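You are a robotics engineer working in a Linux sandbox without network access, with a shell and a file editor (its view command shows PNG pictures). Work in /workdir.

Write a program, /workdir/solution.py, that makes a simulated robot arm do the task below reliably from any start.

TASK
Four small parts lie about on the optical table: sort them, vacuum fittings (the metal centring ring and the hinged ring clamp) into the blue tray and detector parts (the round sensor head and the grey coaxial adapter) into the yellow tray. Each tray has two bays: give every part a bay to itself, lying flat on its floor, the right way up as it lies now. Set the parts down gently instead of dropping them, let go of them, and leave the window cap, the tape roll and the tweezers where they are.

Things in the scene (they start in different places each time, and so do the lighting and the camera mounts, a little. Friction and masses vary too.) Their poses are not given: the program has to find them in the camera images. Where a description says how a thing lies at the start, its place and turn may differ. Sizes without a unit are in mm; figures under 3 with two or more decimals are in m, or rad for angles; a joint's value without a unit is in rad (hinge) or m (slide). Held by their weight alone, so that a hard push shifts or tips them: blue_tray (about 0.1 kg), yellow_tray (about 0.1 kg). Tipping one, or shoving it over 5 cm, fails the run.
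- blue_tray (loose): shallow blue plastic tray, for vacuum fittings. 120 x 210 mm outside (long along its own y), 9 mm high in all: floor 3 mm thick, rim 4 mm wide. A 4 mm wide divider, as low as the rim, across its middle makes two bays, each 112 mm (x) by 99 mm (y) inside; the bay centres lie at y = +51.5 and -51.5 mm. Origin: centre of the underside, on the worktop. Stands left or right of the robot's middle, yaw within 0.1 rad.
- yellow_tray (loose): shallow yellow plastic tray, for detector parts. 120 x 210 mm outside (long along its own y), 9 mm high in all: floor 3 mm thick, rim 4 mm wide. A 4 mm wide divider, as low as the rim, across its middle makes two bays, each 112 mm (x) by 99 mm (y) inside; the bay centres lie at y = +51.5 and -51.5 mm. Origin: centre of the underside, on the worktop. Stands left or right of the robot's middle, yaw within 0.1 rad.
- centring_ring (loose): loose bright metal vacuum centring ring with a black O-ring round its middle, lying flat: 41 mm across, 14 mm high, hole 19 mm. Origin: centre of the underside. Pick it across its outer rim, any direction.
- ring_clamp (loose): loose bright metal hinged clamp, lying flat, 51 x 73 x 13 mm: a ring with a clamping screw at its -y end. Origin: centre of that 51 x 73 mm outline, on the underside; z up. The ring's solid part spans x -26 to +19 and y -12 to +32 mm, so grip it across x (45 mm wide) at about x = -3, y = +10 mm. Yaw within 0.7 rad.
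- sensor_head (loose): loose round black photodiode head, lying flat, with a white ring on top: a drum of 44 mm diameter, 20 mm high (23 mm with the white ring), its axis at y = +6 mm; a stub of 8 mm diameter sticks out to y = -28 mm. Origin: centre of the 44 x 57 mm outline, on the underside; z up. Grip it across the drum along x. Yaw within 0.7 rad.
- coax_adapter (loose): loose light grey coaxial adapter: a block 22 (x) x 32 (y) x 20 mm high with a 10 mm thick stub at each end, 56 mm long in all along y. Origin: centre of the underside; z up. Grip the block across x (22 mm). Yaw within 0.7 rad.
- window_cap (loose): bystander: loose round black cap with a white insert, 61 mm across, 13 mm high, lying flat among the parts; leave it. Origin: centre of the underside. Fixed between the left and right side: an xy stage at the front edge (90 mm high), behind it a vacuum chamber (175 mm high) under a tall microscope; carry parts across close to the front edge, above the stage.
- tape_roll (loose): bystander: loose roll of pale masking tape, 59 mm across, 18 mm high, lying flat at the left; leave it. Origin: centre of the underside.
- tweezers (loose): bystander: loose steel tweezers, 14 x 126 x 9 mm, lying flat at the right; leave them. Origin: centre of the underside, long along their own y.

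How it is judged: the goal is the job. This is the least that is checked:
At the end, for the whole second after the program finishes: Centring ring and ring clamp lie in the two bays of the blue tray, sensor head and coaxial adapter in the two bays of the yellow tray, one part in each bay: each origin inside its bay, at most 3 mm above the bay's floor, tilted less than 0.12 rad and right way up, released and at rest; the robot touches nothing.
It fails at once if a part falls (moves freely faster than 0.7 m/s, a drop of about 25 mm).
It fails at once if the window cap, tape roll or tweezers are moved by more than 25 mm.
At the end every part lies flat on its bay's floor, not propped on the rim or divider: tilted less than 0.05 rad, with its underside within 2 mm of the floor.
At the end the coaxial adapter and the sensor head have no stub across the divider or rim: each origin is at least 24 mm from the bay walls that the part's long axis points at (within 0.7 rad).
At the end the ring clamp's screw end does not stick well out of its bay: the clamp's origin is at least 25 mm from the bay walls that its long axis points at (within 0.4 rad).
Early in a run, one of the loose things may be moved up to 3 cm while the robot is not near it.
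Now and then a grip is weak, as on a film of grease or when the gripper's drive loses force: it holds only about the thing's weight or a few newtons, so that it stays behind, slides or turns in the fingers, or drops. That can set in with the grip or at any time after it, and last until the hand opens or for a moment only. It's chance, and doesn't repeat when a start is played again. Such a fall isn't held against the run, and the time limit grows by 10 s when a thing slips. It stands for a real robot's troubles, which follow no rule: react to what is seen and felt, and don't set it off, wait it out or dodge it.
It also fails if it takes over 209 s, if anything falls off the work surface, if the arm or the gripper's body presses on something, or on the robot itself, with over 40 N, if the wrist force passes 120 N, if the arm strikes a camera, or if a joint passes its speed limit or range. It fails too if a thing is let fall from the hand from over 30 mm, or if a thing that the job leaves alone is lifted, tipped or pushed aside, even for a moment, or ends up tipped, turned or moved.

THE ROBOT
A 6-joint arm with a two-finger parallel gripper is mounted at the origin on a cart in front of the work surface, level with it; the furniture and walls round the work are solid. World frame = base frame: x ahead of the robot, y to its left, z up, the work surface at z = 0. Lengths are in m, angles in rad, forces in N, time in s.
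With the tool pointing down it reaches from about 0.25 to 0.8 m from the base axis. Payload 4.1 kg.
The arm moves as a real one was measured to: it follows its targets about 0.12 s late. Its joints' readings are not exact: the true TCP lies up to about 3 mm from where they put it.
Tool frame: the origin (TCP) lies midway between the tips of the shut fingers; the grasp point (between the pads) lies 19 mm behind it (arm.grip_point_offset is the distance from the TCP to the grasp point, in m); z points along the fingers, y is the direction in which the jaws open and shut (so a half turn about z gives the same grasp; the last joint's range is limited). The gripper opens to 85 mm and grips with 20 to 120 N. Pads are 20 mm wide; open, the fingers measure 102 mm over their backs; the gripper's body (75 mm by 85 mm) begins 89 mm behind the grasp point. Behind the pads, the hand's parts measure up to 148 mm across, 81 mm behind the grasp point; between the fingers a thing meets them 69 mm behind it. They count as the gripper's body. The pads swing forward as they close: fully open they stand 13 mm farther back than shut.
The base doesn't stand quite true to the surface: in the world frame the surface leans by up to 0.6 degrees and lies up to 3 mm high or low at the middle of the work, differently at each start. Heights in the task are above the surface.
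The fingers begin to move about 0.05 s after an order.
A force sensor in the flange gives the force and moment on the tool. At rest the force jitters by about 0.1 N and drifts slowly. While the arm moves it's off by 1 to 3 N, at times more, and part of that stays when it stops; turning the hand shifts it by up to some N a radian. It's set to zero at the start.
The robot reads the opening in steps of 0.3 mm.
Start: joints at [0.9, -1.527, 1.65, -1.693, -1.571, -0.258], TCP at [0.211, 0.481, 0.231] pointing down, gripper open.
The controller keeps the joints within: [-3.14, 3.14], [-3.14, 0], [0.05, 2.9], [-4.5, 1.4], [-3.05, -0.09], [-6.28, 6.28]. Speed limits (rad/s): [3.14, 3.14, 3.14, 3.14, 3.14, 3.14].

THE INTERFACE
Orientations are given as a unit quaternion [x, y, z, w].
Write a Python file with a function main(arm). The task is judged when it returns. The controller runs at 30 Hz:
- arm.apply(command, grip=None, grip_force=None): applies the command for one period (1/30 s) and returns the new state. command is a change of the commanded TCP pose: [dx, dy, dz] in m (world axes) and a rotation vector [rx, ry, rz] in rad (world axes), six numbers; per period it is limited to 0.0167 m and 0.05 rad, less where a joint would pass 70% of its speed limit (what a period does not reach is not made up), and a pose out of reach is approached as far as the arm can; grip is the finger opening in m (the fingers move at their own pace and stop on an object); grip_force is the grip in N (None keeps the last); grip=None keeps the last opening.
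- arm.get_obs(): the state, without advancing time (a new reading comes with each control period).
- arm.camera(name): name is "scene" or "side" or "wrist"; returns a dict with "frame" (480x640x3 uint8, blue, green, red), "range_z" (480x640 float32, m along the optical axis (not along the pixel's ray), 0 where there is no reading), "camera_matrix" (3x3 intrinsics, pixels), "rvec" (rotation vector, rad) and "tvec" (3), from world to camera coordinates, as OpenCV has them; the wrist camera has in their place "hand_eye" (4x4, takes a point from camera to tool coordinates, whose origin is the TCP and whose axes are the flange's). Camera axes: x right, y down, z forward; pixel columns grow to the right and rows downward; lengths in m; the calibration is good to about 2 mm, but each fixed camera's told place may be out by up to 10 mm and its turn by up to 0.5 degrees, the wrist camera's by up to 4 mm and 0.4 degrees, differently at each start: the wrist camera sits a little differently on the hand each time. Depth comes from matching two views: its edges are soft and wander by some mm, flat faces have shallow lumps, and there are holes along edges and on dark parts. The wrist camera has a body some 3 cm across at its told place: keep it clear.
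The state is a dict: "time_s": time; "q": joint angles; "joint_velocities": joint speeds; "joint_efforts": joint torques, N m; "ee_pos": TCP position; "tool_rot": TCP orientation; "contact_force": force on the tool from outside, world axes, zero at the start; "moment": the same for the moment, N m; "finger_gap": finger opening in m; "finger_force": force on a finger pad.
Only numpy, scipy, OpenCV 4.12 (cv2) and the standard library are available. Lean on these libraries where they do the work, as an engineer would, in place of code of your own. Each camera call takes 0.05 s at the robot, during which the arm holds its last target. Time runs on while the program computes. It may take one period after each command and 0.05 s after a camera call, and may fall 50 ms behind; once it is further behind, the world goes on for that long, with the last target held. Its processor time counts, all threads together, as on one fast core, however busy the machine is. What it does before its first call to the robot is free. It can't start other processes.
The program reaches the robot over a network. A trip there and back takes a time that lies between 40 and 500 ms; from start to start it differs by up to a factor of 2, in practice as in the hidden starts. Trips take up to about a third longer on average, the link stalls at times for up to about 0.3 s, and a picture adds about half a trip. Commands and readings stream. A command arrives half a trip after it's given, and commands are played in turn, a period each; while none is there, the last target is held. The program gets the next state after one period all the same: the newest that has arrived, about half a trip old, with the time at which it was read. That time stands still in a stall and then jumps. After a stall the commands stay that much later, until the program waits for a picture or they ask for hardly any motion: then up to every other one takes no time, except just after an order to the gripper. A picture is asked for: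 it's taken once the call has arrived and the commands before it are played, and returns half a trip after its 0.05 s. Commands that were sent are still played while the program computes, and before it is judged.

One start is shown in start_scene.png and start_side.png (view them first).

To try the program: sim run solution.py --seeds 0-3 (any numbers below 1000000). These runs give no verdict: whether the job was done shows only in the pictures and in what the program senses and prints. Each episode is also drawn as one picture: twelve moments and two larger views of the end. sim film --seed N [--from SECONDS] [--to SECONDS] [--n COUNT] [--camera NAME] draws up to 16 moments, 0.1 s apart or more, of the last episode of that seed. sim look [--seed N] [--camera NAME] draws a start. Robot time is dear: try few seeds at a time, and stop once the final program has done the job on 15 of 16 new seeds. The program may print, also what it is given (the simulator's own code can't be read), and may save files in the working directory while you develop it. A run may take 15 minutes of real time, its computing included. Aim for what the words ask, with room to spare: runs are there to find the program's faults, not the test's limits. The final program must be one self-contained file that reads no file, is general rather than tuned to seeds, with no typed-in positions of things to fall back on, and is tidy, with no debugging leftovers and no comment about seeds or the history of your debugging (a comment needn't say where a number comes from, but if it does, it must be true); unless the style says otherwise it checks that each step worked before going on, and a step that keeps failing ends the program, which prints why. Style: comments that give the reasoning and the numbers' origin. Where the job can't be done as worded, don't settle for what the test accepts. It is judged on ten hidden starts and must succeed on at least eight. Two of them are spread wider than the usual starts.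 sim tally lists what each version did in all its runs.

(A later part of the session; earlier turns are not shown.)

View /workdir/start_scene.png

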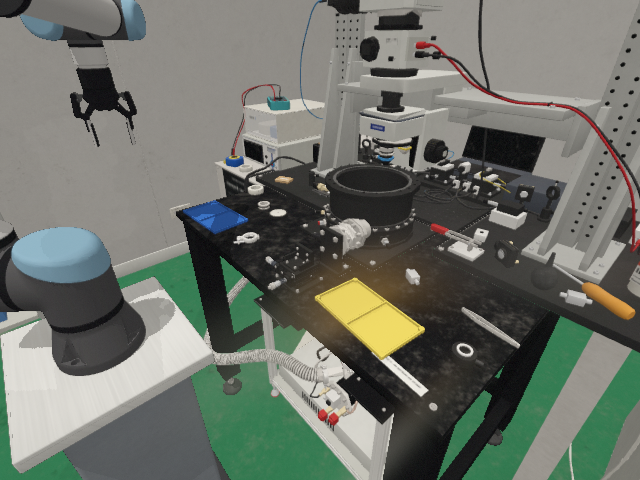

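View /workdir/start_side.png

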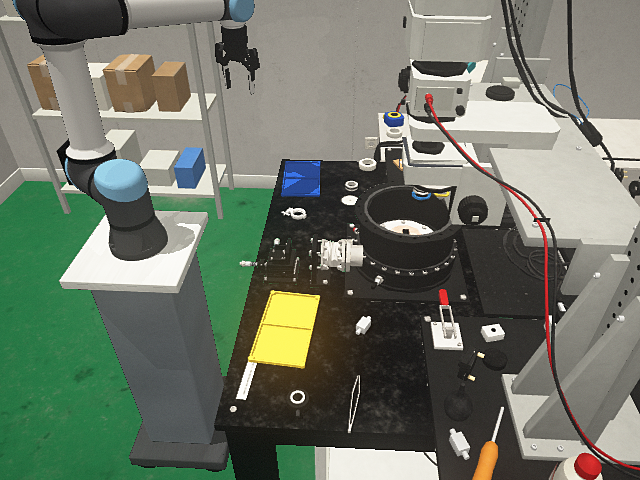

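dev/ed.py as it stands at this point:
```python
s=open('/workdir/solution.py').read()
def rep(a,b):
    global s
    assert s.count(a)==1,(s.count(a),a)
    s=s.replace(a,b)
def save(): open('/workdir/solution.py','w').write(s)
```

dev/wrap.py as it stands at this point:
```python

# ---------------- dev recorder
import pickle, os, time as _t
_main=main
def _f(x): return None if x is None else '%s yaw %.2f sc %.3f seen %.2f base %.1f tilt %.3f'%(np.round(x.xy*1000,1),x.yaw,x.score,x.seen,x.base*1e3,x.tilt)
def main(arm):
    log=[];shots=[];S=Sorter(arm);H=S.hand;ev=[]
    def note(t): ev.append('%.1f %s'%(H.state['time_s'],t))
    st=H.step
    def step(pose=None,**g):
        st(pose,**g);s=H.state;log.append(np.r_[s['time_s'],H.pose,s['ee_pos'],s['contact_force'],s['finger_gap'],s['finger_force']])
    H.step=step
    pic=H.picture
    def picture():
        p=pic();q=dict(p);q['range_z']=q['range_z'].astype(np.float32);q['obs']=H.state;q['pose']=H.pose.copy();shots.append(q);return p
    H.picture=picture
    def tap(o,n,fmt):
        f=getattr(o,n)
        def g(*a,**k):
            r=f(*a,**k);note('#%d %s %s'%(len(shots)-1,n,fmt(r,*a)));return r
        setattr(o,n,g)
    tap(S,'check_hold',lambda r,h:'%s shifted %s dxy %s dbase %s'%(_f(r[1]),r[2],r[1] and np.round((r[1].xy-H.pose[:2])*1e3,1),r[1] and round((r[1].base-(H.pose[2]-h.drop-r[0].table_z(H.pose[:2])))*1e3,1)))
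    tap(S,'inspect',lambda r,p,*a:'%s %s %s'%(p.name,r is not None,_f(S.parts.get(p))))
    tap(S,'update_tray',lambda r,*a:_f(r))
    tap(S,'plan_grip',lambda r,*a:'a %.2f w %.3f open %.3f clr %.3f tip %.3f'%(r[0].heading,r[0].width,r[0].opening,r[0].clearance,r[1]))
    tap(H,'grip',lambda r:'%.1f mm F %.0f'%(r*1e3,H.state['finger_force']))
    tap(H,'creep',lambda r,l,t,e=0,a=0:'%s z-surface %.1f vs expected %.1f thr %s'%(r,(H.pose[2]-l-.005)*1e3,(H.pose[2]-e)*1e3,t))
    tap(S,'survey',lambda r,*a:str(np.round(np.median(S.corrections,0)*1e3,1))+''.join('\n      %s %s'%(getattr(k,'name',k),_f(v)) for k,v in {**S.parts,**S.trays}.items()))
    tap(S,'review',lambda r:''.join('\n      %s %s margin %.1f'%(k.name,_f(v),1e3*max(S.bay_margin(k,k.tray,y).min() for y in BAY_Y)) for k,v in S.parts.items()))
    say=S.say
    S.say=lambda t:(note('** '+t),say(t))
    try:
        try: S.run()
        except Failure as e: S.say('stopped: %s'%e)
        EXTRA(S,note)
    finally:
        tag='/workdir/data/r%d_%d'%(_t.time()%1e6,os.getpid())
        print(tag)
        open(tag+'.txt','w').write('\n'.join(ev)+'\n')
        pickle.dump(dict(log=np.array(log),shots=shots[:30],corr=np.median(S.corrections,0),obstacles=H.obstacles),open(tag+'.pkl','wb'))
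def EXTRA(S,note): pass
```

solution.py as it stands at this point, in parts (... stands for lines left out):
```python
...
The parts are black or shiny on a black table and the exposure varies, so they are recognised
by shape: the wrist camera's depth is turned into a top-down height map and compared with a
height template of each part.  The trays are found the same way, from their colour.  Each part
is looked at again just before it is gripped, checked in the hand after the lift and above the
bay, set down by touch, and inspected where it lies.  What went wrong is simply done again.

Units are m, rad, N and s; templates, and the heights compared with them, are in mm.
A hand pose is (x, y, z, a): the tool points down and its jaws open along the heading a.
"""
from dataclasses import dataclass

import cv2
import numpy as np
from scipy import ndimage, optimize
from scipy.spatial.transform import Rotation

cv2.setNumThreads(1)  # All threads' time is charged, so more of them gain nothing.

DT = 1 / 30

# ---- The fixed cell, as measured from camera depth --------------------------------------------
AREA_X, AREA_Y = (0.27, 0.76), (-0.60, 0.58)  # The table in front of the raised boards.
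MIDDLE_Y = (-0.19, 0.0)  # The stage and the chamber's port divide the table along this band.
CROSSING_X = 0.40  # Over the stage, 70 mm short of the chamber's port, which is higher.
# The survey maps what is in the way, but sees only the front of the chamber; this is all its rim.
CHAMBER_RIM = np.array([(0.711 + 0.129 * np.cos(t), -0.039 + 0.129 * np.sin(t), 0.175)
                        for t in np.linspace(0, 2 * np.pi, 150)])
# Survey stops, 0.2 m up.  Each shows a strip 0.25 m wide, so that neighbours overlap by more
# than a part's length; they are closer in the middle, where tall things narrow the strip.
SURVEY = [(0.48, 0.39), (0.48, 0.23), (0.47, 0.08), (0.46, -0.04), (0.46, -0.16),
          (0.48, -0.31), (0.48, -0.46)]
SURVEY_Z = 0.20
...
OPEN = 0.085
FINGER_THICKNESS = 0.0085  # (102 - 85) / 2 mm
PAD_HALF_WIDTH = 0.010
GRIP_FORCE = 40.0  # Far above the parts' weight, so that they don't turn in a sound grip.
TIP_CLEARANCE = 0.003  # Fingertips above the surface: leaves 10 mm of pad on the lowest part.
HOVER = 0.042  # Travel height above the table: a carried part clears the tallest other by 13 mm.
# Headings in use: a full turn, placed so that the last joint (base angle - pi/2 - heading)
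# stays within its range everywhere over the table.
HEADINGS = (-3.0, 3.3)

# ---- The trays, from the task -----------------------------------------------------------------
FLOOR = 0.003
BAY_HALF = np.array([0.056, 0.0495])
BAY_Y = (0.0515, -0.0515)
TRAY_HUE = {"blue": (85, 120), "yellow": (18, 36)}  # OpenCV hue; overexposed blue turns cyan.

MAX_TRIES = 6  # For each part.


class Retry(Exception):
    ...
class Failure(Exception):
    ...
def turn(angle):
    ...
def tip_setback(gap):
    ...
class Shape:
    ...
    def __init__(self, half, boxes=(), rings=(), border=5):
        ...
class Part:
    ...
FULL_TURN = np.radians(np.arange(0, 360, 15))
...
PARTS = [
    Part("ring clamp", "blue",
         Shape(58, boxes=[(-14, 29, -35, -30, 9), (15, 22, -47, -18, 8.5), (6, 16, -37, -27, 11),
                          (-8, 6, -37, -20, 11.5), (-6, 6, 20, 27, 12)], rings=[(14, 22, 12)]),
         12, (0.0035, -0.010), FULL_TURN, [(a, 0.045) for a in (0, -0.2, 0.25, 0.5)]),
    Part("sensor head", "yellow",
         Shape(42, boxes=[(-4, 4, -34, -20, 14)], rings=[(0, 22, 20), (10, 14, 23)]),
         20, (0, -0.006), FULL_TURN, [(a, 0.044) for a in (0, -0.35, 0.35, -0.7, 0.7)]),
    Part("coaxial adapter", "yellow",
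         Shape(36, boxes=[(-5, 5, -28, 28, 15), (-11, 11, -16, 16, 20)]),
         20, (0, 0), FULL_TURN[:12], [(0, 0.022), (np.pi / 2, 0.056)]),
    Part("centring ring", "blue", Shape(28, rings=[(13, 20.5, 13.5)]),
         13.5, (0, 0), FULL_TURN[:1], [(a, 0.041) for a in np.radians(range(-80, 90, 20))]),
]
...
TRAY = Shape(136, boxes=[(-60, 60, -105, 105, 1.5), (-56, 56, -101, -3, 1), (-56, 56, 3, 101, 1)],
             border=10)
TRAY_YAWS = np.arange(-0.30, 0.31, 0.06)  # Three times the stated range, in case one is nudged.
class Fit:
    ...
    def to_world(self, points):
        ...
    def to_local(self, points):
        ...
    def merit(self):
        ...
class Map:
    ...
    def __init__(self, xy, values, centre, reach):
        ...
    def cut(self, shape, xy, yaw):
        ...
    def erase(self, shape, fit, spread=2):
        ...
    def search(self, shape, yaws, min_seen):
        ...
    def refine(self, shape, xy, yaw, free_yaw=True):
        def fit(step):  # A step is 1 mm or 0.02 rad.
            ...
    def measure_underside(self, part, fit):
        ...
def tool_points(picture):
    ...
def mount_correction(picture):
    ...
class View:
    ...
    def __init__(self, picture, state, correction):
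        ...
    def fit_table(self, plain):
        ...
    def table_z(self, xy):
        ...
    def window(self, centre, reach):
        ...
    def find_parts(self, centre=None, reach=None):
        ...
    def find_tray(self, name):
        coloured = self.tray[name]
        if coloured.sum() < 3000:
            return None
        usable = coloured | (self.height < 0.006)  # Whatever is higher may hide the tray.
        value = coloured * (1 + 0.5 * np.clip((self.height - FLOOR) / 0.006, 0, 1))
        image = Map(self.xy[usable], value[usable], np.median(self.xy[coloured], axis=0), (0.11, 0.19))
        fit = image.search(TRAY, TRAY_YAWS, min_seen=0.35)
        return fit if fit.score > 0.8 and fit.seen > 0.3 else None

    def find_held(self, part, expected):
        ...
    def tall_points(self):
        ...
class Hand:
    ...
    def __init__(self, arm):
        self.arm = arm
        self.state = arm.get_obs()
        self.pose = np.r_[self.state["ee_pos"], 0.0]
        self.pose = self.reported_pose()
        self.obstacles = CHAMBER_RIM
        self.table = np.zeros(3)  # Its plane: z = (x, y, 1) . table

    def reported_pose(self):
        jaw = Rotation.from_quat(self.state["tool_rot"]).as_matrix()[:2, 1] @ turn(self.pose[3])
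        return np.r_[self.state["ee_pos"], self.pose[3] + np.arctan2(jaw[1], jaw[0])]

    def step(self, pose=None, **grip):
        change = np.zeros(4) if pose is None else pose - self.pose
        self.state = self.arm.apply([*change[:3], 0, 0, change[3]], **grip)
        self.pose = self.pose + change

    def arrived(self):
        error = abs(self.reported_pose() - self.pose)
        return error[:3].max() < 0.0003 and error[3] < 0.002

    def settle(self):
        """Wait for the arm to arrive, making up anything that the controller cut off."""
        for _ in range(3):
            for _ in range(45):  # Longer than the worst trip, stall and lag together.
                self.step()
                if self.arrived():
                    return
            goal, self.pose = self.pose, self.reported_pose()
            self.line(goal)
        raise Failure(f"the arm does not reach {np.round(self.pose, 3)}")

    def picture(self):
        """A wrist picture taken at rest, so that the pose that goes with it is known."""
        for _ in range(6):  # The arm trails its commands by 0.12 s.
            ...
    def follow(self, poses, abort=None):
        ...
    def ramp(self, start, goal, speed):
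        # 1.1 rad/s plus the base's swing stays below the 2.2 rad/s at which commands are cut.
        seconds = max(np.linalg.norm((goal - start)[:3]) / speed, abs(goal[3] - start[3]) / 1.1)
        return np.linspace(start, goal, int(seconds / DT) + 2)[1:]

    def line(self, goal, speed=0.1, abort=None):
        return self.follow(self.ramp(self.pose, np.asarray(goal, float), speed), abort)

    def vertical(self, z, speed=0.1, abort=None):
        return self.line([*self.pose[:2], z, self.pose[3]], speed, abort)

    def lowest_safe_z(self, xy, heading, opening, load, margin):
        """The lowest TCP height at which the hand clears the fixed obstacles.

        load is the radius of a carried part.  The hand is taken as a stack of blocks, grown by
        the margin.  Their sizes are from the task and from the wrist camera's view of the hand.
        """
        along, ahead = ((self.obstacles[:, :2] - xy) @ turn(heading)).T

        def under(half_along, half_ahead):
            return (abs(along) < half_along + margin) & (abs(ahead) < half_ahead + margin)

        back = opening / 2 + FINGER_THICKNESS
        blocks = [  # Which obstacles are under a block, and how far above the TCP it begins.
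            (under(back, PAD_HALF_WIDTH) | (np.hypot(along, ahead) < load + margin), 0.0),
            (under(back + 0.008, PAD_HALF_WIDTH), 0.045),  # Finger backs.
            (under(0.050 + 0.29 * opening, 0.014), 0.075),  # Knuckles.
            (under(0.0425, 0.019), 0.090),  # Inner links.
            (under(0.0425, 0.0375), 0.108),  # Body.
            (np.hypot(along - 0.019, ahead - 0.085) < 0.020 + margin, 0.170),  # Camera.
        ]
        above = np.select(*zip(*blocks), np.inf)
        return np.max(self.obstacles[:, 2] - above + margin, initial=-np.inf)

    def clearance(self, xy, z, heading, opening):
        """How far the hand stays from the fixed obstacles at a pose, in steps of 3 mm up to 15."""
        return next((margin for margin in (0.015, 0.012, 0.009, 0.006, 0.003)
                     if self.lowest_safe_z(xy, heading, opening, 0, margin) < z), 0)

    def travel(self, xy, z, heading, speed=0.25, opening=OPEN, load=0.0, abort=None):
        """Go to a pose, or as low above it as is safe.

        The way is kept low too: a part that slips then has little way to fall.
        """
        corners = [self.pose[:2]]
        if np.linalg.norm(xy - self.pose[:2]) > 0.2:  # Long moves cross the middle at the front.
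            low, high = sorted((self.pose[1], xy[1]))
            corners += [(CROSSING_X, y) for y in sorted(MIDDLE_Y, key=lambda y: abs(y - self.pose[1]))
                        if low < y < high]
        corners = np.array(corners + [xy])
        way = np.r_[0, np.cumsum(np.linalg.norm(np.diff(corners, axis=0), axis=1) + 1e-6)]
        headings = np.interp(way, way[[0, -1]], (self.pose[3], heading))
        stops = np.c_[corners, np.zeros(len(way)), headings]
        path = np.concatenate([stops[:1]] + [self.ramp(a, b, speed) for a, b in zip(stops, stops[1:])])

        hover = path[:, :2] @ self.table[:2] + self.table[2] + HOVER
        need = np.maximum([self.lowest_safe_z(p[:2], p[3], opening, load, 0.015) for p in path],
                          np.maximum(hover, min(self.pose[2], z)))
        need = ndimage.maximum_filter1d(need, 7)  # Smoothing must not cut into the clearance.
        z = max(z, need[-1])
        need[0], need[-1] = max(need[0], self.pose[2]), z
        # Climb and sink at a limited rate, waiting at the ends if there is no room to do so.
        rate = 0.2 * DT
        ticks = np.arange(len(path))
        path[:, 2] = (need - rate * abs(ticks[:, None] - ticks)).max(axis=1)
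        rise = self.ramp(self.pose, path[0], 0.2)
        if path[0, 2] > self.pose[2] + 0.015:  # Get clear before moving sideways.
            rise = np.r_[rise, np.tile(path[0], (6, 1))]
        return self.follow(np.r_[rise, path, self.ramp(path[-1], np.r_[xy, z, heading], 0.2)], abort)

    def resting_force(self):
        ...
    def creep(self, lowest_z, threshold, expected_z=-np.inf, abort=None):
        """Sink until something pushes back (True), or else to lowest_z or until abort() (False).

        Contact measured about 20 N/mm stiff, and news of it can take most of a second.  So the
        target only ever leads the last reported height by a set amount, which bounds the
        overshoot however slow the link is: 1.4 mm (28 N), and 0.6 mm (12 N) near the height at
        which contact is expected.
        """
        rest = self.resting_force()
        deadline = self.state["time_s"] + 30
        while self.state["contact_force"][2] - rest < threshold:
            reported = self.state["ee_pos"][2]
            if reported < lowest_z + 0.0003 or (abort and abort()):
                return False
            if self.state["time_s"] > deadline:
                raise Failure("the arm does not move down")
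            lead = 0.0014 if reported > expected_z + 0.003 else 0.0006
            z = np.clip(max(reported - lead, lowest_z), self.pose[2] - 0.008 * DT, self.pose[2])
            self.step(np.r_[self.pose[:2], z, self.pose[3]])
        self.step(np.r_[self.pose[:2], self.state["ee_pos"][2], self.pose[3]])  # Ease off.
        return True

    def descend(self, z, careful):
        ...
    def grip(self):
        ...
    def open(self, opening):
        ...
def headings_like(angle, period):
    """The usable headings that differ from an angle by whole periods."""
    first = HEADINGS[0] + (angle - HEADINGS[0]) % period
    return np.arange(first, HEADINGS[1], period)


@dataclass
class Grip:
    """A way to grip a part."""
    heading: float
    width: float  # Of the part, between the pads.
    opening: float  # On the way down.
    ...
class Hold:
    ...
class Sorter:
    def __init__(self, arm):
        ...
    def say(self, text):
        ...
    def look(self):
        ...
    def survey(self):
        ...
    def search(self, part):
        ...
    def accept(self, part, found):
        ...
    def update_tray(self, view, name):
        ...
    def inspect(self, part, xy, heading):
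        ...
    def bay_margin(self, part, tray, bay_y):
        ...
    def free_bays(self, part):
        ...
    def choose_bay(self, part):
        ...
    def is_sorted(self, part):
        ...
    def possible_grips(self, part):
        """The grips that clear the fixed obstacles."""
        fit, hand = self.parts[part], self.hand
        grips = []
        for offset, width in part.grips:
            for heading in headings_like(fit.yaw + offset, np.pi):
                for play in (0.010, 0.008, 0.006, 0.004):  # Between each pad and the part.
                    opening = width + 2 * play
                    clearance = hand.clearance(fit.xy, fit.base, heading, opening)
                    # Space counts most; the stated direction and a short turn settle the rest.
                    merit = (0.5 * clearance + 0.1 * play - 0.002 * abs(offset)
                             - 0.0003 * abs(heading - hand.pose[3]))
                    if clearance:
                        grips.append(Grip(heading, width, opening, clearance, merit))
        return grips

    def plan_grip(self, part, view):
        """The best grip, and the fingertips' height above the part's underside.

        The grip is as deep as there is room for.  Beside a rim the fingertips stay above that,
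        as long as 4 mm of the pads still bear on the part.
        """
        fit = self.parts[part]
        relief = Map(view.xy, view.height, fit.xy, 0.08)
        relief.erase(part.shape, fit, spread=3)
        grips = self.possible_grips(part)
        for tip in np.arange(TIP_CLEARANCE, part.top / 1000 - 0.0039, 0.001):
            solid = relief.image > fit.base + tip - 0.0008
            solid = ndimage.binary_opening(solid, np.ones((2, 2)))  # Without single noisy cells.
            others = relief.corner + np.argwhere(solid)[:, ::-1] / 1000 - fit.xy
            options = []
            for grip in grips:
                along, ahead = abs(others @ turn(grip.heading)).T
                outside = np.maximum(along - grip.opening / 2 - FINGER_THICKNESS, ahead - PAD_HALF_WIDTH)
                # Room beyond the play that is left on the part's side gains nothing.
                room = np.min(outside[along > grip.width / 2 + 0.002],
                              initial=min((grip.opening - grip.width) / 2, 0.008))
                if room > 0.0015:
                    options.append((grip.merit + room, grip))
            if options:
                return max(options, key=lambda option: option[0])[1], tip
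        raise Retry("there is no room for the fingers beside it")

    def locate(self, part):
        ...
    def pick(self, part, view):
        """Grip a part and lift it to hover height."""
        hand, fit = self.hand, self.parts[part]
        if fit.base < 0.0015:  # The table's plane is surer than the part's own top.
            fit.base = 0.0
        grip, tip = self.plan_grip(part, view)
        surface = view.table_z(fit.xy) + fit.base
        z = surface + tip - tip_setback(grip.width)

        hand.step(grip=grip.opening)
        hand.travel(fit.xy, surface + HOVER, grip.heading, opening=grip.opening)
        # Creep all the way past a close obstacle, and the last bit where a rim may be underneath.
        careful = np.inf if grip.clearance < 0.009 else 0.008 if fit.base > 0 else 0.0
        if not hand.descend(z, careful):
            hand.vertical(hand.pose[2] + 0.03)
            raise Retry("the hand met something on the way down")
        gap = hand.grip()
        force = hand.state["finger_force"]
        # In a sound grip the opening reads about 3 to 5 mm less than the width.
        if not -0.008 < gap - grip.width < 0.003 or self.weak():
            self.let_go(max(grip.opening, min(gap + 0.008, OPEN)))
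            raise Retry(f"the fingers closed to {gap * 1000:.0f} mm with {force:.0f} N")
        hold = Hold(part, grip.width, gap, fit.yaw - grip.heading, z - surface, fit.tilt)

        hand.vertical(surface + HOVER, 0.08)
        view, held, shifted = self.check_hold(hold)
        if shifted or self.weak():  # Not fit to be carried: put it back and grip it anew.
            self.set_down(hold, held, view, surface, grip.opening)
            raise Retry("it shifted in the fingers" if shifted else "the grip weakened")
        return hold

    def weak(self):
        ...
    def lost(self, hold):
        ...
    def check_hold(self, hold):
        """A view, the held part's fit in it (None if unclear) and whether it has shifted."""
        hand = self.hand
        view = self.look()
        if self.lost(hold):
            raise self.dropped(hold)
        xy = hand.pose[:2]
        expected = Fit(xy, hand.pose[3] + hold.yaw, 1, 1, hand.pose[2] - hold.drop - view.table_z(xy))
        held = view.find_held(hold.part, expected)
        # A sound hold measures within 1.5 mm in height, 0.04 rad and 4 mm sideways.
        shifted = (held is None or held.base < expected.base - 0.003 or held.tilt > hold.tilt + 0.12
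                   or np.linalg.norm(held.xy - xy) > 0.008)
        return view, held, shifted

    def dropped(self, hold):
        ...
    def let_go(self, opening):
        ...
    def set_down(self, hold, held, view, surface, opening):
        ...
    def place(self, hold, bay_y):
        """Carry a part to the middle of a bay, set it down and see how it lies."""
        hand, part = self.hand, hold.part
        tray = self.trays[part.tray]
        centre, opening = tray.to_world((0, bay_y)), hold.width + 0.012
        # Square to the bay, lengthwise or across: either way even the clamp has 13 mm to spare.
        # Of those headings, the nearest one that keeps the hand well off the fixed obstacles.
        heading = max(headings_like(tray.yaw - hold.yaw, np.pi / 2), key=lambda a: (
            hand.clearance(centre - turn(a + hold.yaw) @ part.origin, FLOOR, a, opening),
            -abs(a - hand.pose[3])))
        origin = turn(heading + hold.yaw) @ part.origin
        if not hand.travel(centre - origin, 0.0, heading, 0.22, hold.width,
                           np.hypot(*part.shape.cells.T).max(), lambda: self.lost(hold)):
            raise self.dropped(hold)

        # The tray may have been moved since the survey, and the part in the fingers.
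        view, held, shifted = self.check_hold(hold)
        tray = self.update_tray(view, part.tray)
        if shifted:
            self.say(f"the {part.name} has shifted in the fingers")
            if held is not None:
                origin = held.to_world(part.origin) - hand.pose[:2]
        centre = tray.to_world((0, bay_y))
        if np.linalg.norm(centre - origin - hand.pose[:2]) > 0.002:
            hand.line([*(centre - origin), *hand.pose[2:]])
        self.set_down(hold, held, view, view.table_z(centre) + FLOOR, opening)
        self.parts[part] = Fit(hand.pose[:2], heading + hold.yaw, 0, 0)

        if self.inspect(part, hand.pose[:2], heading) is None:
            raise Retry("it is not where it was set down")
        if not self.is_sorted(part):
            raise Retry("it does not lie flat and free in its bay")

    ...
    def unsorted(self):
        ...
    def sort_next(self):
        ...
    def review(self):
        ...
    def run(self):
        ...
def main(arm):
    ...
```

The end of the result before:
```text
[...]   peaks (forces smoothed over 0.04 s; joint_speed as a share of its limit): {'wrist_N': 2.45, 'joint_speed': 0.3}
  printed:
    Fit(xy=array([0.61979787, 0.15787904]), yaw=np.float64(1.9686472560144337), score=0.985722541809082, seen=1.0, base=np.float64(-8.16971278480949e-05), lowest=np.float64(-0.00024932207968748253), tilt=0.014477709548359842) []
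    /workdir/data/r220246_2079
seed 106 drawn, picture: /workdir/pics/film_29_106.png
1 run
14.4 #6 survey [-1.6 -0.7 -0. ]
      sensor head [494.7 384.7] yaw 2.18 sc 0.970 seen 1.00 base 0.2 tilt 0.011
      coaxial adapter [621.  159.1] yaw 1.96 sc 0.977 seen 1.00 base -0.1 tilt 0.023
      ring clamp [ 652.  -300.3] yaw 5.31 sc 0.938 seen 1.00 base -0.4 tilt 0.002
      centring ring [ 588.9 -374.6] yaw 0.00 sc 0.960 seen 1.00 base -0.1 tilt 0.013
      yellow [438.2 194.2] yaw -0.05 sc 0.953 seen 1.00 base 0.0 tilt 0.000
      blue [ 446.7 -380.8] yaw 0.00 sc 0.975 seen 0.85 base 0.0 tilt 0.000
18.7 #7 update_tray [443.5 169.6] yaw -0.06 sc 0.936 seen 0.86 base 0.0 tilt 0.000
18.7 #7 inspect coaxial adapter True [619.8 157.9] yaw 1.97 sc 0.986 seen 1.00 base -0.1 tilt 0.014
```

```bash
cd /workdir; cp solution.py dev/v_prelean.py; python3 - <<'E'
import sys;sys.path.insert(0,'dev')
from ed import *
import ed
rep("A hand pose is (x, y, z, a): the tool points down and its jaws open along the heading a.",
"""A hand pose is (x, y, z, heading, lean): the jaws open along the heading, and the tool points
down but for a lean about that axis, away from the camera's side.""")
rep("CHAMBER_RIM = np.array([(0.711 + 0.129 * np.cos(t), -0.039 + 0.129 * np.sin(t), 0.175)","CHAMBER = np.array([0.711, -0.039])\nCHAMBER_RIM = np.array([(*CHAMBER + 0.129 * np.array([np.cos(t), np.sin(t)]), 0.175)")
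rep("HEADINGS = (-3.0, 3.3)\n","""HEADINGS = (-3.0, 3.3)
# Leaning moves the gripper's body up to 40 mm away from a fitting that stands over a part, and
# leaves the pads square to the gripped faces.
LEANS = (0.0, 0.2, 0.35)
""")
rep("self.pose = np.r_[self.state[\"ee_pos\"], 0.0]","self.pose = np.zeros(5)")
a=ed.s.index("    def reported_pose(");b=ed.s.index("    def settle(")
ed.s=ed.s[:a]+'''    def reported_pose(self):
        """The pose last read; of its equivalent headings, the one nearest the commanded one."""
        axes = Rotation.from_quat(self.state["tool_rot"]).as_matrix()
        jaw = axes[:2, 1] @ turn(self.pose[3])
        return np.r_[self.state["ee_pos"], self.pose[3] + np.arctan2(jaw[1], jaw[0]),
                     np.arcsin(axes[2, 0])]

    def step(self, pose=None, **grip):
        """One control period towards a pose, or holding still."""
        pose = self.pose if pose is None else np.array(pose)
        old, new = Rotation.from_euler("ZX", [self.pose[3:], pose[3:]])
        self.state = self.arm.apply([*(pose - self.pose)[:3], *(new * old.inv()).as_rotvec()], **grip)
        self.pose = pose

    def at_height(self, z):
        return np.r_[self.pose[:2], z, self.pose[3:]]

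    def arrived(self):
        error = abs(self.reported_pose() - self.pose)
        return error[:3].max() < 0.0003 and error[3:].max() < 0.002

'''+ed.s[b:]
rep("abs(goal[3] - start[3]) / 1.1)","np.linalg.norm((goal - start)[3:]) / 1.1)")
rep("self.line([*self.pose[:2], z, self.pose[3]], speed, abort)","self.line(self.at_height(z), speed, abort)")
rep("self.step(np.r_[self.pose[:2], z, self.pose[3]])","self.step(self.at_height(z))")
rep('self.step(np.r_[self.pose[:2], self.state["ee_pos"][2], self.pose[3]])','self.step(self.at_height(self.state["ee_pos"][2]))')
a=ed.s.index("    def lowest_safe_z(");b=ed.s.index("    def travel(")
ed.s=ed.s[:a]+'''    def lowest_safe_z(self, pose, opening, load, margin):
        """The lowest TCP height at which the hand, otherwise at a pose, clears the fixed obstacles.

        load is the radius of a carried part.  The hand is taken as a stack of blocks, grown by
        the margin.  Their sizes are from the task and from the wrist camera's view of the hand.
        """
        near = self.obstacles[(abs(self.obstacles[:, :2] - pose[:2]) < 0.15).all(axis=1)]
        along, ahead = ((near[:, :2] - pose[:2]) @ turn(pose[3])).T
        back = opening / 2 + FINGER_THICKNESS
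        blocks = [  # Start behind the TCP; middle and half size along the jaws, and ahead of them.
            (0.000, 0, back, 0, PAD_HALF_WIDTH),  # Fingers.
            (0.045, 0, back + 0.008, 0, PAD_HALF_WIDTH),  # Their backs.
            (0.075, 0, 0.050 + 0.29 * opening, 0, 0.014),  # Knuckles.
            (0.090, 0, 0.0425, 0, 0.019),  # Inner links.
            (0.108, 0, 0.0425, 0, 0.0375),  # Body.
            (0.170, 0.019, 0.018, 0.085, 0.018),  # Camera.
        ]
        sin, cos = max(np.sin(pose[4]), 1e-6), np.cos(pose[4])
        # How far above the TCP a plumb line through each obstacle enters the hand: through a
        # block's end face or, behind that, through its leaning side.
        above = np.where(np.hypot(along, ahead) < load + margin, 0.0, np.inf)
        for start, mid_along, half_along, mid_ahead, half_ahead in blocks:
            across = (ahead + start * sin) / cos
            behind = np.maximum(mid_ahead - half_ahead - margin - across, 0)
            meets = (abs(along - mid_along) < half_along + margin) & (across < mid_ahead + half_ahead + margin)
            above = np.where(meets, np.minimum(above, start * cos + across * sin + behind / sin), above)
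        return np.max(near[:, 2] - above + margin, initial=-np.inf)

    def clearance(self, pose, opening):
        """How far the hand stays from the fixed obstacles at a pose, in steps of 3 mm up to 15."""
        return next((margin for margin in (0.015, 0.012, 0.009, 0.006, 0.003)
                     if self.lowest_safe_z(pose, opening, 0, margin) < pose[2]), 0)

'''+ed.s[b:]
rep('''            meets = (abs(along - mid_along) < half_along + margin) & (across < mid_ahead + half_ahead + margin)
''','''            meets = ((abs(along - mid_along) < half_along + margin)
                     & (across < mid_ahead + half_ahead + margin))
''')
rep("def travel(self, xy, z, heading, speed=0.25,","def travel(self, xy, z, heading, lean=0.0, speed=0.25,")
rep('''        headings = np.interp(way, way[[0, -1]], (self.pose[3], heading))
        stops = np.c_[corners, np.zeros(len(way)), headings]
''','''        angles = self.pose[3:] + np.outer(way / way[-1], (heading, lean) - self.pose[3:])
        stops = np.c_[corners, np.zeros(len(way)), angles]
''')
rep("self.lowest_safe_z(p[:2], p[3], opening, load, 0.015)","self.lowest_safe_z(pose, opening, load, 0.015)")
rep("0.015) for p in path]","0.015) for pose in path]")
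rep("        return self.follow(np.r_[rise, path, self.ramp(path[-1], np.r_[xy, z, heading], 0.2)], abort)",
"        sink = self.ramp(path[-1], np.r_[xy, z, heading, lean], 0.2)\n        return self.follow(np.r_[rise, path, sink], abort)")
rep('''    heading: float
    width''','''    heading: float
    lean: float
    width''')
a=ed.s.index("        for offset, width in part.grips:");b=ed.s.index("        return grips\n")
ed.s=ed.s[:a]+'''        # play is the space between each pad and the part on the way down.
        for (offset, width), lean, play in product(part.grips, LEANS, (0.010, 0.008, 0.006, 0.004)):
            for heading in headings_like(fit.yaw + offset, np.pi):
                if lean and (turn(heading) @ (0, 1)) @ (CHAMBER - fit.xy) < 0:
                    continue  # That would lean the wrist towards the microscope.
                opening = width + 2 * play
                clearance = hand.clearance(np.r_[fit.xy, fit.base, heading, lean], opening)
                # Space counts most, then an upright hand, the stated direction and a short turn.
                merit = (0.5 * clearance + 0.1 * play - 0.012 * lean - 0.002 * abs(offset)
                         - 0.0002 * abs(heading - hand.pose[3]))
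                if clearance:
                    grips.append(Grip(heading, lean, width, opening, clearance, merit))
'''+ed.s[b:]
rep("from dataclasses import dataclass\n","from dataclasses import dataclass\nfrom itertools import product\n")
rep('''                outside = np.maximum(along - grip.opening / 2 - FINGER_THICKNESS, ahead - PAD_HALF_WIDTH)
''','''                # Leaning fingers hang over more of the table, up to a loose thing's height.
                outside = np.maximum(along - grip.opening / 2 - FINGER_THICKNESS,
                                     ahead - PAD_HALF_WIDTH - 0.02 * np.tan(grip.lean))
''')
rep("z = surface + tip - tip_setback(grip.width)","# Leaning lowers one corner of each pad.\n        z = surface + tip - tip_setback(grip.width) + PAD_HALF_WIDTH * np.sin(grip.lean)")
rep("grip.heading, opening=grip.opening)","grip.heading, grip.lean, opening=grip.opening)")
rep('''        heading = max(headings_like(tray.yaw - hold.yaw, np.pi / 2), key=lambda a: (
            hand.clearance(centre - turn(a + hold.yaw) @ part.origin, FLOOR, a, opening),
''','''        lean = hand.pose[4]  # Kept, so that the part stays level.
        heading = max(headings_like(tray.yaw - hold.yaw, np.pi / 2), key=lambda a: (
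            hand.clearance(np.r_[centre - turn(a + hold.yaw) @ part.origin, FLOOR, a, lean], opening),
''')
rep('''        # Square to the bay, lengthwise or across: either way even the clamp has 13 mm to spare.
        # Of those headings, the nearest one that keeps the hand well off the fixed obstacles.
        lean = hand.pose[4]  # Kept, so that the part stays level.
''','''        lean = hand.pose[4]  # Kept, so that the part stays level.
        # Square to the bay, lengthwise or across: either way even the clamp has 13 mm to spare.
        # Of those headings, the nearest one that keeps the hand well off the fixed obstacles.
''')
rep("0.0, heading, 0.22, hold.width,","0.0, heading, lean, 0.22, hold.width,")
save()
w=open('dev/wrap.py').read()
w=w.replace("'a %.2f w %.3f","'a %.2f lean %.2f w %.3f").replace("(r[0].heading,r[0].width","(r[0].heading,r[0].lean,r[0].width").replace("s['time_s'],H.pose,","s['time_s'],H.pose[:4],")
open('dev/wrap.py','w').write(w)
E
cat > dev/sweep.py <<'E'
# where on the table, and at which yaws, has a part no grip / only a tight one?
import sys,pickle,glob,time;sys.path.insert(0,'/workdir')
import numpy as np, solution as S, cv2
d=pickle.load(open(glob.glob('data/r*.pkl')[0],'rb'))
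so=S.Sorter.__new__(S.Sorter);h=so.hand=S.Hand.__new__(S.Hand);h.pose=np.zeros(5);h.obstacles=d['obstacles']
s=d['shots'][7];v=S.View(s,s['obs'],d['corr']);so.parts=v.find_parts(np.array([.62,.158]),.11);h.pose=np.r_[s['pose'],0];t=time.time();print(so.plan_grip(S.PARTS[2],v),time.time()-t)
for p in (S.PARTS[0],S.PARTS[2]):
  print(p.name,'worst-over-yaw clearance (mm)')
  ys=[.22,.2,.18,.16,.1,.06,.02,-.2,-.22,-.24,-.26];print('     ',*['%5.2f'%y for y in ys])
  for x in (.42,.46,.5,.53,.58,.62,.66):
    r=[]
    for y in ys:
        if x>.54 and -.23<y<.15: r.append('    .');continue
        c=[]
        for yaw in np.arange(0,np.pi,.52):
            so.parts={p:S.Fit(np.array([x,y]),yaw,1,1)};c.append(max([g.clearance for g in so.possible_grips(p)],default=0))
        r.append('%3d/%d'%(min(c)*1000,sum(k==0 for k in c)))
    print('%.2f '%x,*r)
E
OPENBLAS_NUM_THREADS=1 python3 dev/sweep.py
```

```text
(Grip(heading=np.float64(-2.7465723555893646), lean=0.35, width=0.056, opening=0.076, clearance=0.015, merit=np.float64(0.0006090928752923346)), np.float64(0.003)) 0.09702539443969727
ring clamp worst-over-yaw clearance (mm)
       0.22  0.20  0.18  0.16  0.10  0.06  0.02 -0.20 -0.22 -0.24 -0.26
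0.42   15/0  15/0  15/0  15/0  15/0  15/0   6/0  15/0  15/0  15/0  15/0
0.46   15/0  15/0  15/0  15/0  15/0  15/0  15/0   6/0  15/0  15/0  15/0
0.50   15/0  15/0  15/0  15/0  15/0  15/0  15/0   0/1  15/0  15/0  15/0
0.53   15/0  15/0  15/0  15/0  15/0  15/0   0/1   0/1  12/0  15/0  15/0
0.58   15/0  15/0  15/0  15/0     .     .     .     .     .  15/0  15/0
0.62   15/0  15/0   9/0   3/0     .     .     .     .     .  15/0  15/0
0.66   15/0  15/0   0/1   0/4     .     .     .     .     .  15/0  15/0
coaxial adapter worst-over-yaw clearance (mm)
       0.22  0.20  0.18  0.16  0.10  0.06  0.02 -0.20 -0.22 -0.24 -0.26
0.42   15/0  15/0  15/0  15/0  15/0  15/0  15/0  15/0  15/0  15/0  15/0
0.46   15/0  15/0  15/0  15/0  15/0  15/0  15/0  15/0  15/0  15/0  15/0
0.50   15/0  15/0  15/0  15/0  15/0  15/0  15/0  15/0  15/0  15/0  15/0
0.53   15/0  15/0  15/0  15/0  15/0  15/0  15/0  15/0  15/0  15/0  15/0
0.58   15/0  15/0  15/0  15/0     .     .     .     .     .  15/0  15/0
0.62   15/0  15/0  15/0   9/0     .     .     .     .     .  15/0  15/0
0.66   15/0  15/0  15/0   0/4     .     .     .     .     .  15/0  15/0
```

```bash
cd /workdir; mv data/r* data/old; sed -i 's/^LEANS = (0.0, 0.2, 0.35)/LEANS = (0.0, 0.2, 0.35, 0.5)/; s/body up to 40 mm away/body up to 50 mm away/' solution.py; cat solution.py dev/wrap.py > dev/rec.py; (cat dev/rec.py; echo "LEANS=(0.5,)") > dev/reclean.py; (sim run dev/rec.py --seeds 106; sim run dev/reclean.py --seeds 4); grep -E "plan_grip|check_hold|creep|margin|grip |update_tray" data/r*.txt | cut -c18-
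```

```text
seed 106: ran (114.9 s, 4.78 s of it while the program computed)
  peaks (forces smoothed over 0.04 s; joint_speed as a share of its limit): {'wrist_N': 7.65, 'joint_speed': 0.47}
  printed:
    [ 33.1 s] the centring ring is in the blue tray
    [ 40.9 s] the ring clamp needs another try: the fingers closed to 44 mm with 2 N
    [ 59.5 s] the ring clamp is in the blue tray
    [ 85.5 s] the coaxial adapter is in the yellow tray
    [107.1 s] the sensor head is in the yellow tray
    [113.3 s] all four parts are sorted
    /workdir/data/r220748_2137
seed 106 drawn, picture: /workdir/pics/film_30_106.png
1 run
seed 4: ran (99.23 s, 3.85 s of it while the program computed)
  peaks (forces smoothed over 0.04 s; joint_speed as a share of its limit): {'wrist_N': 8.34, 'joint_speed': 0.5}
  printed:
    [ 31.9 s] the coaxial adapter is in the yellow tray
    [ 49.5 s] the ring clamp is in the blue tray
    [ 71.5 s] the sensor head is in the yellow tray
    [ 90.0 s] the centring ring is in the blue tray
    [ 97.7 s] all four parts are sorted
    /workdir/data/r221086_2158
seed 4 drawn, picture: /workdir/pics/film_31_4.png
1 run
.txt:16.7 #7 update_tray [ 447.9 -383. ] yaw 0.00 sc 0.976 seen 0.51 base 0.0 tilt 0.000
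.txt:16.7 #7 plan_grip a 0.00 lean 0.00 w 0.041 open 0.061 clr 0.015 tip 0.003
.txt:20.7 #7 grip 36.4 mm F 40
.txt:22.4 #8 check_hold [ 589.6 -374.2] yaw 0.00 sc 0.976 seen 0.81 base 38.1 tilt 0.095 shifted False dxy [0.5 2.6] dbase -2.5
.txt:24.3 #9 check_hold [ 448.2 -328.9] yaw 0.00 sc 0.977 seen 0.82 base 37.8 tilt 0.097 shifted False dxy [0.5 2.6] dbase -2.4
.txt:24.3 #9 update_tray [ 448.8 -379.6] yaw 0.00 sc 0.936 seen 0.59 base 0.0 tilt 0.000
.txt:30.6 #9 creep True z-surface 5.9 vs expected 0.1 thr 2.5
.txt:33.1 #10 update_tray [ 448.3 -380.2] yaw 0.00 sc 0.880 seen 0.85 base 0.0 tilt 0.000
.txt:35.4 #11 update_tray [ 448.3 -380.2] yaw 0.00 sc 0.880 seen 0.85 base 0.0 tilt 0.000
.txt:35.4 #11 plan_grip a -0.97 lean 0.00 w 0.045 open 0.065 clr 0.015 tip 0.003
.txt:39.7 #11 grip 44.0 mm F 2
.txt:42.3 #12 update_tray [ 448.3 -380.2] yaw 0.00 sc 0.880 seen 0.85 base 0.0 tilt 0.000
.txt:42.3 #12 plan_grip a -0.98 lean 0.00 w 0.045 open 0.065 clr 0.015 tip 0.003
.txt:46.4 #12 grip 40.3 mm F 41
.txt:48.0 #13 check_hold [ 652.8 -299.3] yaw 5.32 sc 0.885 seen 0.82 base 40.3 tilt 0.015 shifted False dxy [2.5 1.2] dbase -0.8
.txt:50.3 #14 check_hold [ 461.  -428.7] yaw 4.72 sc 0.894 seen 0.82 base 39.6 tilt 0.018 shifted False dxy [ 2.6 -0.5] dbase -0.8
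.txt:50.3 #14 update_tray [ 447.9 -379.6] yaw 0.00 sc 0.918 seen 0.73 base 0.0 tilt 0.000
.txt:56.8 #14 creep True z-surface 1.8 vs expected -0.5 thr 2.5
.txt:59.5 #15 update_tray [ 447.8 -378.7] yaw 0.00 sc 0.934 seen 0.89 base 0.0 tilt 0.000
.txt:63.8 #16 update_tray [444.7 170. ] yaw -0.04 sc 0.933 seen 0.68 base 0.0 tilt 0.000
.txt:63.8 #16 plan_grip a -1.16 lean 0.35 w 0.022 open 0.030 clr 0.009 tip 0.003
.txt:70.9 #16 grip 19.1 mm F 40
.txt:72.5 #17 check_hold [620.8 157.2] yaw 2.00 sc 0.937 seen 0.74 base 35.2 tilt 0.002 shifted False dxy [-1.4 -1.4] dbase -0.5
.txt:75.2 #18 check_hold [441.1 117.6] yaw 1.55 sc 0.942 seen 0.74 base 35.0 tilt 0.006 shifted False dxy [-1.7 -0.9] dbase -0.4
.txt:75.2 #18 update_tray [444.  172.2] yaw -0.05 sc 0.981 seen 0.71 base 0.0 tilt 0.000
.txt:82.7 #18 creep True z-surface 7.1 vs expected 0.0 thr 2.5
.txt:85.5 #19 update_tray [443.7 172.8] yaw -0.05 sc 0.967 seen 0.90 base 0.0 tilt 0.000
.txt:87.8 #20 update_tray [446.6 171.4] yaw -0.05 sc 0.977 seen 0.48 base 0.0 tilt 0.000
.txt:87.8 #20 plan_grip a -1.00 lean 0.00 w 0.044 open 0.064 clr 0.015 tip 0.003
.txt:91.8 #20 grip 41.1 mm F 40
.txt:93.4 #21 check_hold [495.9 387.8] yaw 2.15 sc 0.948 seen 0.88 base 40.6 tilt 0.025 shifted False dxy [2.3 1.2] dbase -0.1
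.txt:95.5 #22 check_hold [445.9 222.7] yaw 1.53 sc 0.946 seen 0.87 base 40.4 tilt 0.020 shifted False dxy [ 2.4 -0.4] dbase -0.1
.txt:95.5 #22 update_tray [444.5 171.3] yaw -0.05 sc 0.924 seen 0.81 base 0.0 tilt 0.000
.txt:104.5 #22 creep True z-surface 1.5 vs expected -0.2 thr 2.5
.txt:107.1 #23 update_tray [444.8 171.9] yaw -0.05 sc 0.952 seen 0.92 base 0.0 tilt 0.000
.txt:110.0 #24 update_tray [443.8 171.7] yaw -0.05 sc 0.955 seen 0.91 base 0.0 tilt 0.000
.txt:113.3 #25 update_tray [ 447.9 -379.9] yaw 0.00 sc 0.875 seen 0.93 base 0.0 tilt 0.000
.txt:      sensor head [440.5 223.9] yaw 1.53 sc 0.990 seen 1.00 base 3.1 tilt 0.002 margin 27.1
.txt:      coaxial adapter [439.6 120.1] yaw 1.53 sc 0.956 seen 1.00 base 2.9 tilt 0.024 margin 26.6
.txt:      ring clamp [ 458.5 -428.4] yaw 4.72 sc 0.947 seen 1.00 base 2.6 tilt 0.007 margin 18.5
.txt:      centring ring [ 446.8 -327.5] yaw 0.00 sc 0.980 seen 1.00 base 3.0 tilt 0.006 margin 28.5
.txt:15.9 #7 update_tray [ 412.8 -323.3] yaw -0.05 sc 0.979 seen 0.95 base 0.0 tilt 0.000
.txt:15.9 #7 plan_grip a -1.80 lean 0.50 w 0.022 open 0.042 clr 0.015 tip 0.003
.txt:19.8 #7 grip 19.1 mm F 40
.txt:21.2 #8 check_hold [ 629.3 -252.3] yaw 1.37 sc 0.935 seen 0.77 base 33.6 tilt 0.005 shifted False dxy [-0.2 -0.6] dbase -0.6
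.txt:23.3 #9 check_hold [ 415.1 -272.8] yaw 1.55 sc 0.931 seen 0.77 base 34.8 tilt 0.008 shifted False dxy [-0.3 -0.9] dbase -0.5
.txt:23.3 #9 update_tray [ 414.4 -320.3] yaw -0.05 sc 0.979 seen 0.79 base 0.0 tilt 0.000
.txt:29.2 #9 creep True z-surface 8.3 vs expected -0.2 thr 2.5
.txt:31.9 #10 update_tray [ 413.5 -319.8] yaw -0.05 sc 0.977 seen 0.97 base 0.0 tilt 0.000
.txt:34.8 #11 update_tray [454.2 343.2] yaw -0.07 sc 0.969 seen 1.00 base 0.0 tilt 0.000
.txt:34.8 #11 plan_grip a -0.76 lean 0.50 w 0.045 open 0.065 clr 0.015 tip 0.003
.txt:38.8 #11 grip 39.6 mm F 40
.txt:40.2 #12 check_hold [484.3 139.2] yaw 5.73 sc 0.887 seen 0.76 base 35.7 tilt 0.018 shifted False dxy [0.3 0.1] dbase -0.7
.txt:42.1 #13 check_hold [448.1 302.4] yaw 6.23 sc 0.887 seen 0.77 base 36.1 tilt 0.021 shifted False dxy [0.3 0.3] dbase -0.7
.txt:42.1 #13 update_tray [452.9 346.1] yaw -0.07 sc 0.965 seen 0.83 base 0.0 tilt 0.000
.txt:46.8 #13 creep True z-surface 6.4 vs expected -0.5 thr 2.5
.txt:49.5 #14 update_tray [451.7 344. ] yaw -0.07 sc 0.967 seen 0.68 base 0.0 tilt 0.000
.txt:53.9 #15 update_tray [ 413.5 -319.8] yaw -0.05 sc 0.977 seen 0.97 base 0.0 tilt 0.000
.txt:53.9 #15 plan_grip a 3.25 lean 0.50 w 0.044 open 0.064 clr 0.015 tip 0.003
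.txt:57.9 #15 grip 40.6 mm F 40
.txt:59.3 #16 check_hold [556.5 196.6] yaw 3.25 sc 0.968 seen 0.91 base 35.4 tilt 0.004 shifted False dxy [ 0.1 -0.9] dbase -0.4
.txt:63.3 #17 check_hold [ 410.5 -378.1] yaw 3.09 sc 0.968 seen 0.91 base 36.1 tilt 0.003 shifted False dxy [-0.  -0.8] dbase -0.4
.txt:63.3 #17 update_tray [ 413.  -320.7] yaw -0.05 sc 0.984 seen 0.36 base 0.0 tilt 0.000
.txt:68.8 #17 creep True z-surface 6.1 vs expected -0.2 thr 2.5
.txt:71.5 #18 update_tray [ 414.6 -319.4] yaw -0.05 sc 0.957 seen 0.76 base 0.0 tilt 0.000
.txt:75.6 #19 update_tray [454.4 343.5] yaw -0.07 sc 0.972 seen 0.55 base 0.0 tilt 0.000
.txt:75.6 #19 plan_grip a 3.14 lean 0.50 w 0.041 open 0.061 clr 0.015 tip 0.003
.txt:79.5 #19 grip 35.6 mm F 40
.txt:81.0 #20 check_hold [632.3 263. ] yaw 0.00 sc 0.957 seen 0.86 base 35.4 tilt 0.003 shifted False dxy [-0.3 -1.2] dbase -0.1
.txt:83.0 #21 check_hold [457.7 393.7] yaw -0.07 sc 0.963 seen 0.86 base 34.9 tilt 0.002 shifted False dxy [-0.4 -1.2] dbase -0.0
.txt:83.0 #21 update_tray [455.4 344.2] yaw -0.07 sc 0.952 seen 0.82 base 0.0 tilt 0.000
.txt:87.4 #21 creep True z-surface 6.6 vs expected 0.3 thr 2.5
.txt:90.0 #22 update_tray [456.4 346.1] yaw -0.07 sc 0.975 seen 0.64 base 0.0 tilt 0.000
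.txt:94.2 #23 update_tray [453.1 344. ] yaw -0.07 sc 0.963 seen 0.94 base 0.0 tilt 0.000
.txt:97.7 #24 update_tray [ 412.8 -321.9] yaw -0.05 sc 0.979 seen 0.90 base 0.0 tilt 0.000
.txt:      centring ring [455.9 393.3] yaw 0.00 sc 0.984 seen 1.00 base 2.9 tilt 0.003 margin 27.1
.txt:      ring clamp [447.  304.2] yaw -0.08 sc 0.923 seen 1.00 base 2.7 tilt 0.004 margin 11.2
.txt:      sensor head [ 411.1 -379.8] yaw 3.08 sc 0.974 seen 1.00 base 3.0 tilt 0.022 margin 21.0
.txt:      coaxial adapter [ 416.1 -269.8] yaw 1.52 sc 0.983 seen 1.00 base 2.7 tilt 0.019 margin 27.4
```

```bash
cd /workdir; python3 - <<'E'
import sys,pickle,glob;sys.path.insert(0,'/workdir')
import numpy as np, solution as S,cv2
d=pickle.load(open('data/r220748_2137.pkl','rb'));ims=[]
for i in (10,25,14):
    s=d['shots'][i];v=S.View(s,s['obs'],d['corr']);hsv=cv2.cvtColor(s['frame'],cv2.COLOR_BGR2HSV)
    m=S.Map(v.xy,v.tray['blue']*255.,(.448,-.38),(.16,.12));a=cv2.resize(m.image[::-1].astype(np.uint8),(640,480))
    h=S.Map(v.xy,v.height*1000,(.448,-.38),(.16,.12));h=cv2.resize(cv2.applyColorMap(np.clip((h.image[::-1]+2)/14*255,0,255).astype(np.uint8),cv2.COLORMAP_TURBO),(640,480))
    ims.append(np.vstack([s['frame'],cv2.cvtColor(a,cv2.COLOR_GRAY2BGR),h]))
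cv2.imwrite('pics/a.png',cv2.resize(np.hstack(ims),None,fx=.75,fy=.75))
E
```

View /workdir/pics/a.png

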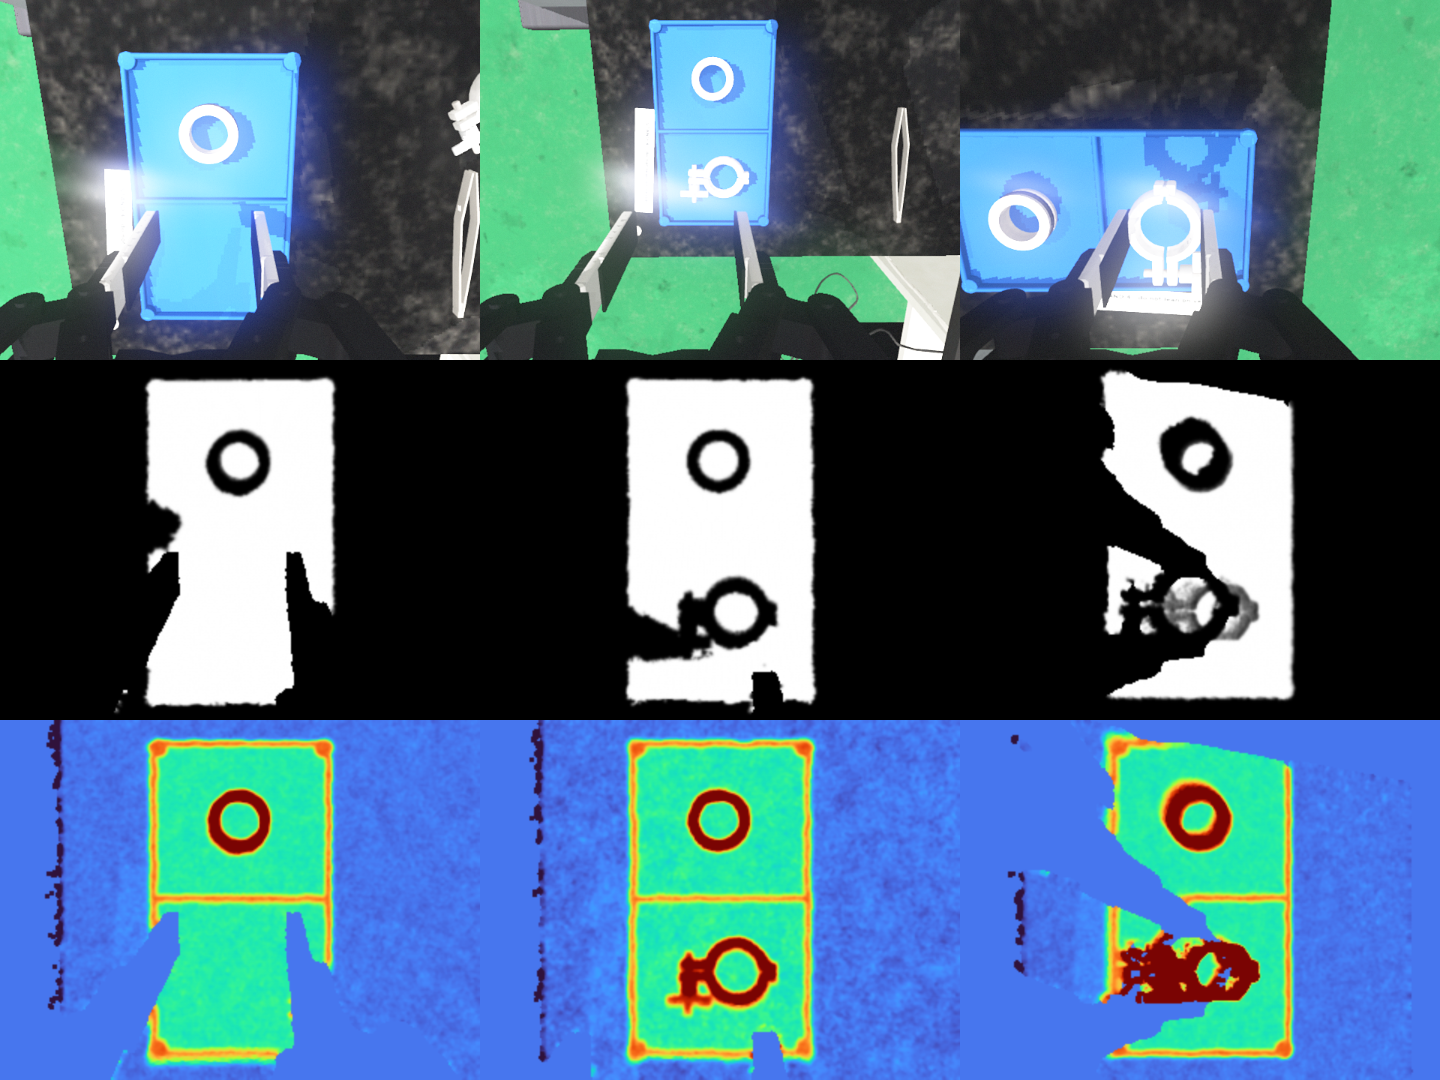

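```bash
cd /workdir; cp solution.py dev/prev.py; python3 - <<'E'
import sys;sys.path.insert(0,'dev')
from ed import *
rep("        usable = coloured | (self.height < 0.006)  # Whatever is higher may hide the tray.\n","        # Only bare table counts against the tray: anything higher may be glare on it, or hide it.\n        usable = coloured | (self.height < FLOOR / 2)\n")
rep("held.base < expected.base - 0.003 or held.tilt > hold.tilt + 0.12","held.base < expected.base - 0.0025 or held.tilt > hold.tilt + 0.08")
save()
E
cat > dev/cmp.py <<'E'
import sys,pickle,glob;sys.path[:0]=['/workdir','/workdir/dev']
import numpy as np, solution as S, prev as P
R=[]
for f in glob.glob('data/r*.pkl')+glob.glob('data/b/r*.pkl'):
    d=pickle.load(open(f,'rb'))
    for s in d['shots']:
        a,b=(M.View(s,s['obs'],d['corr']) for M in(P,S))
        for n in S.TRAY_HUE:
            x,y=a.find_tray(n),b.find_tray(n)
            if x and y: R.append((x.score,y.score,1e3*np.linalg.norm(x.xy-y.xy),abs(x.yaw-y.yaw)))
            elif x or y: print(f,n,x and (x.score,x.seen),y and (y.score,y.seen))
print(len(R),np.percentile(R,[0,5,50,95,100],axis=0).round(3))
E
OPENBLAS_NUM_THREADS=1 python3 dev/cmp.py; awk 'length>108' solution.py
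```

```text
95 [[0.875 0.912 0.015 0.   ]
 [0.919 0.92  0.059 0.   ]
 [0.966 0.961 0.19  0.001]
 [0.985 0.982 0.492 0.002]
 [0.987 0.987 0.663 0.003]]
```

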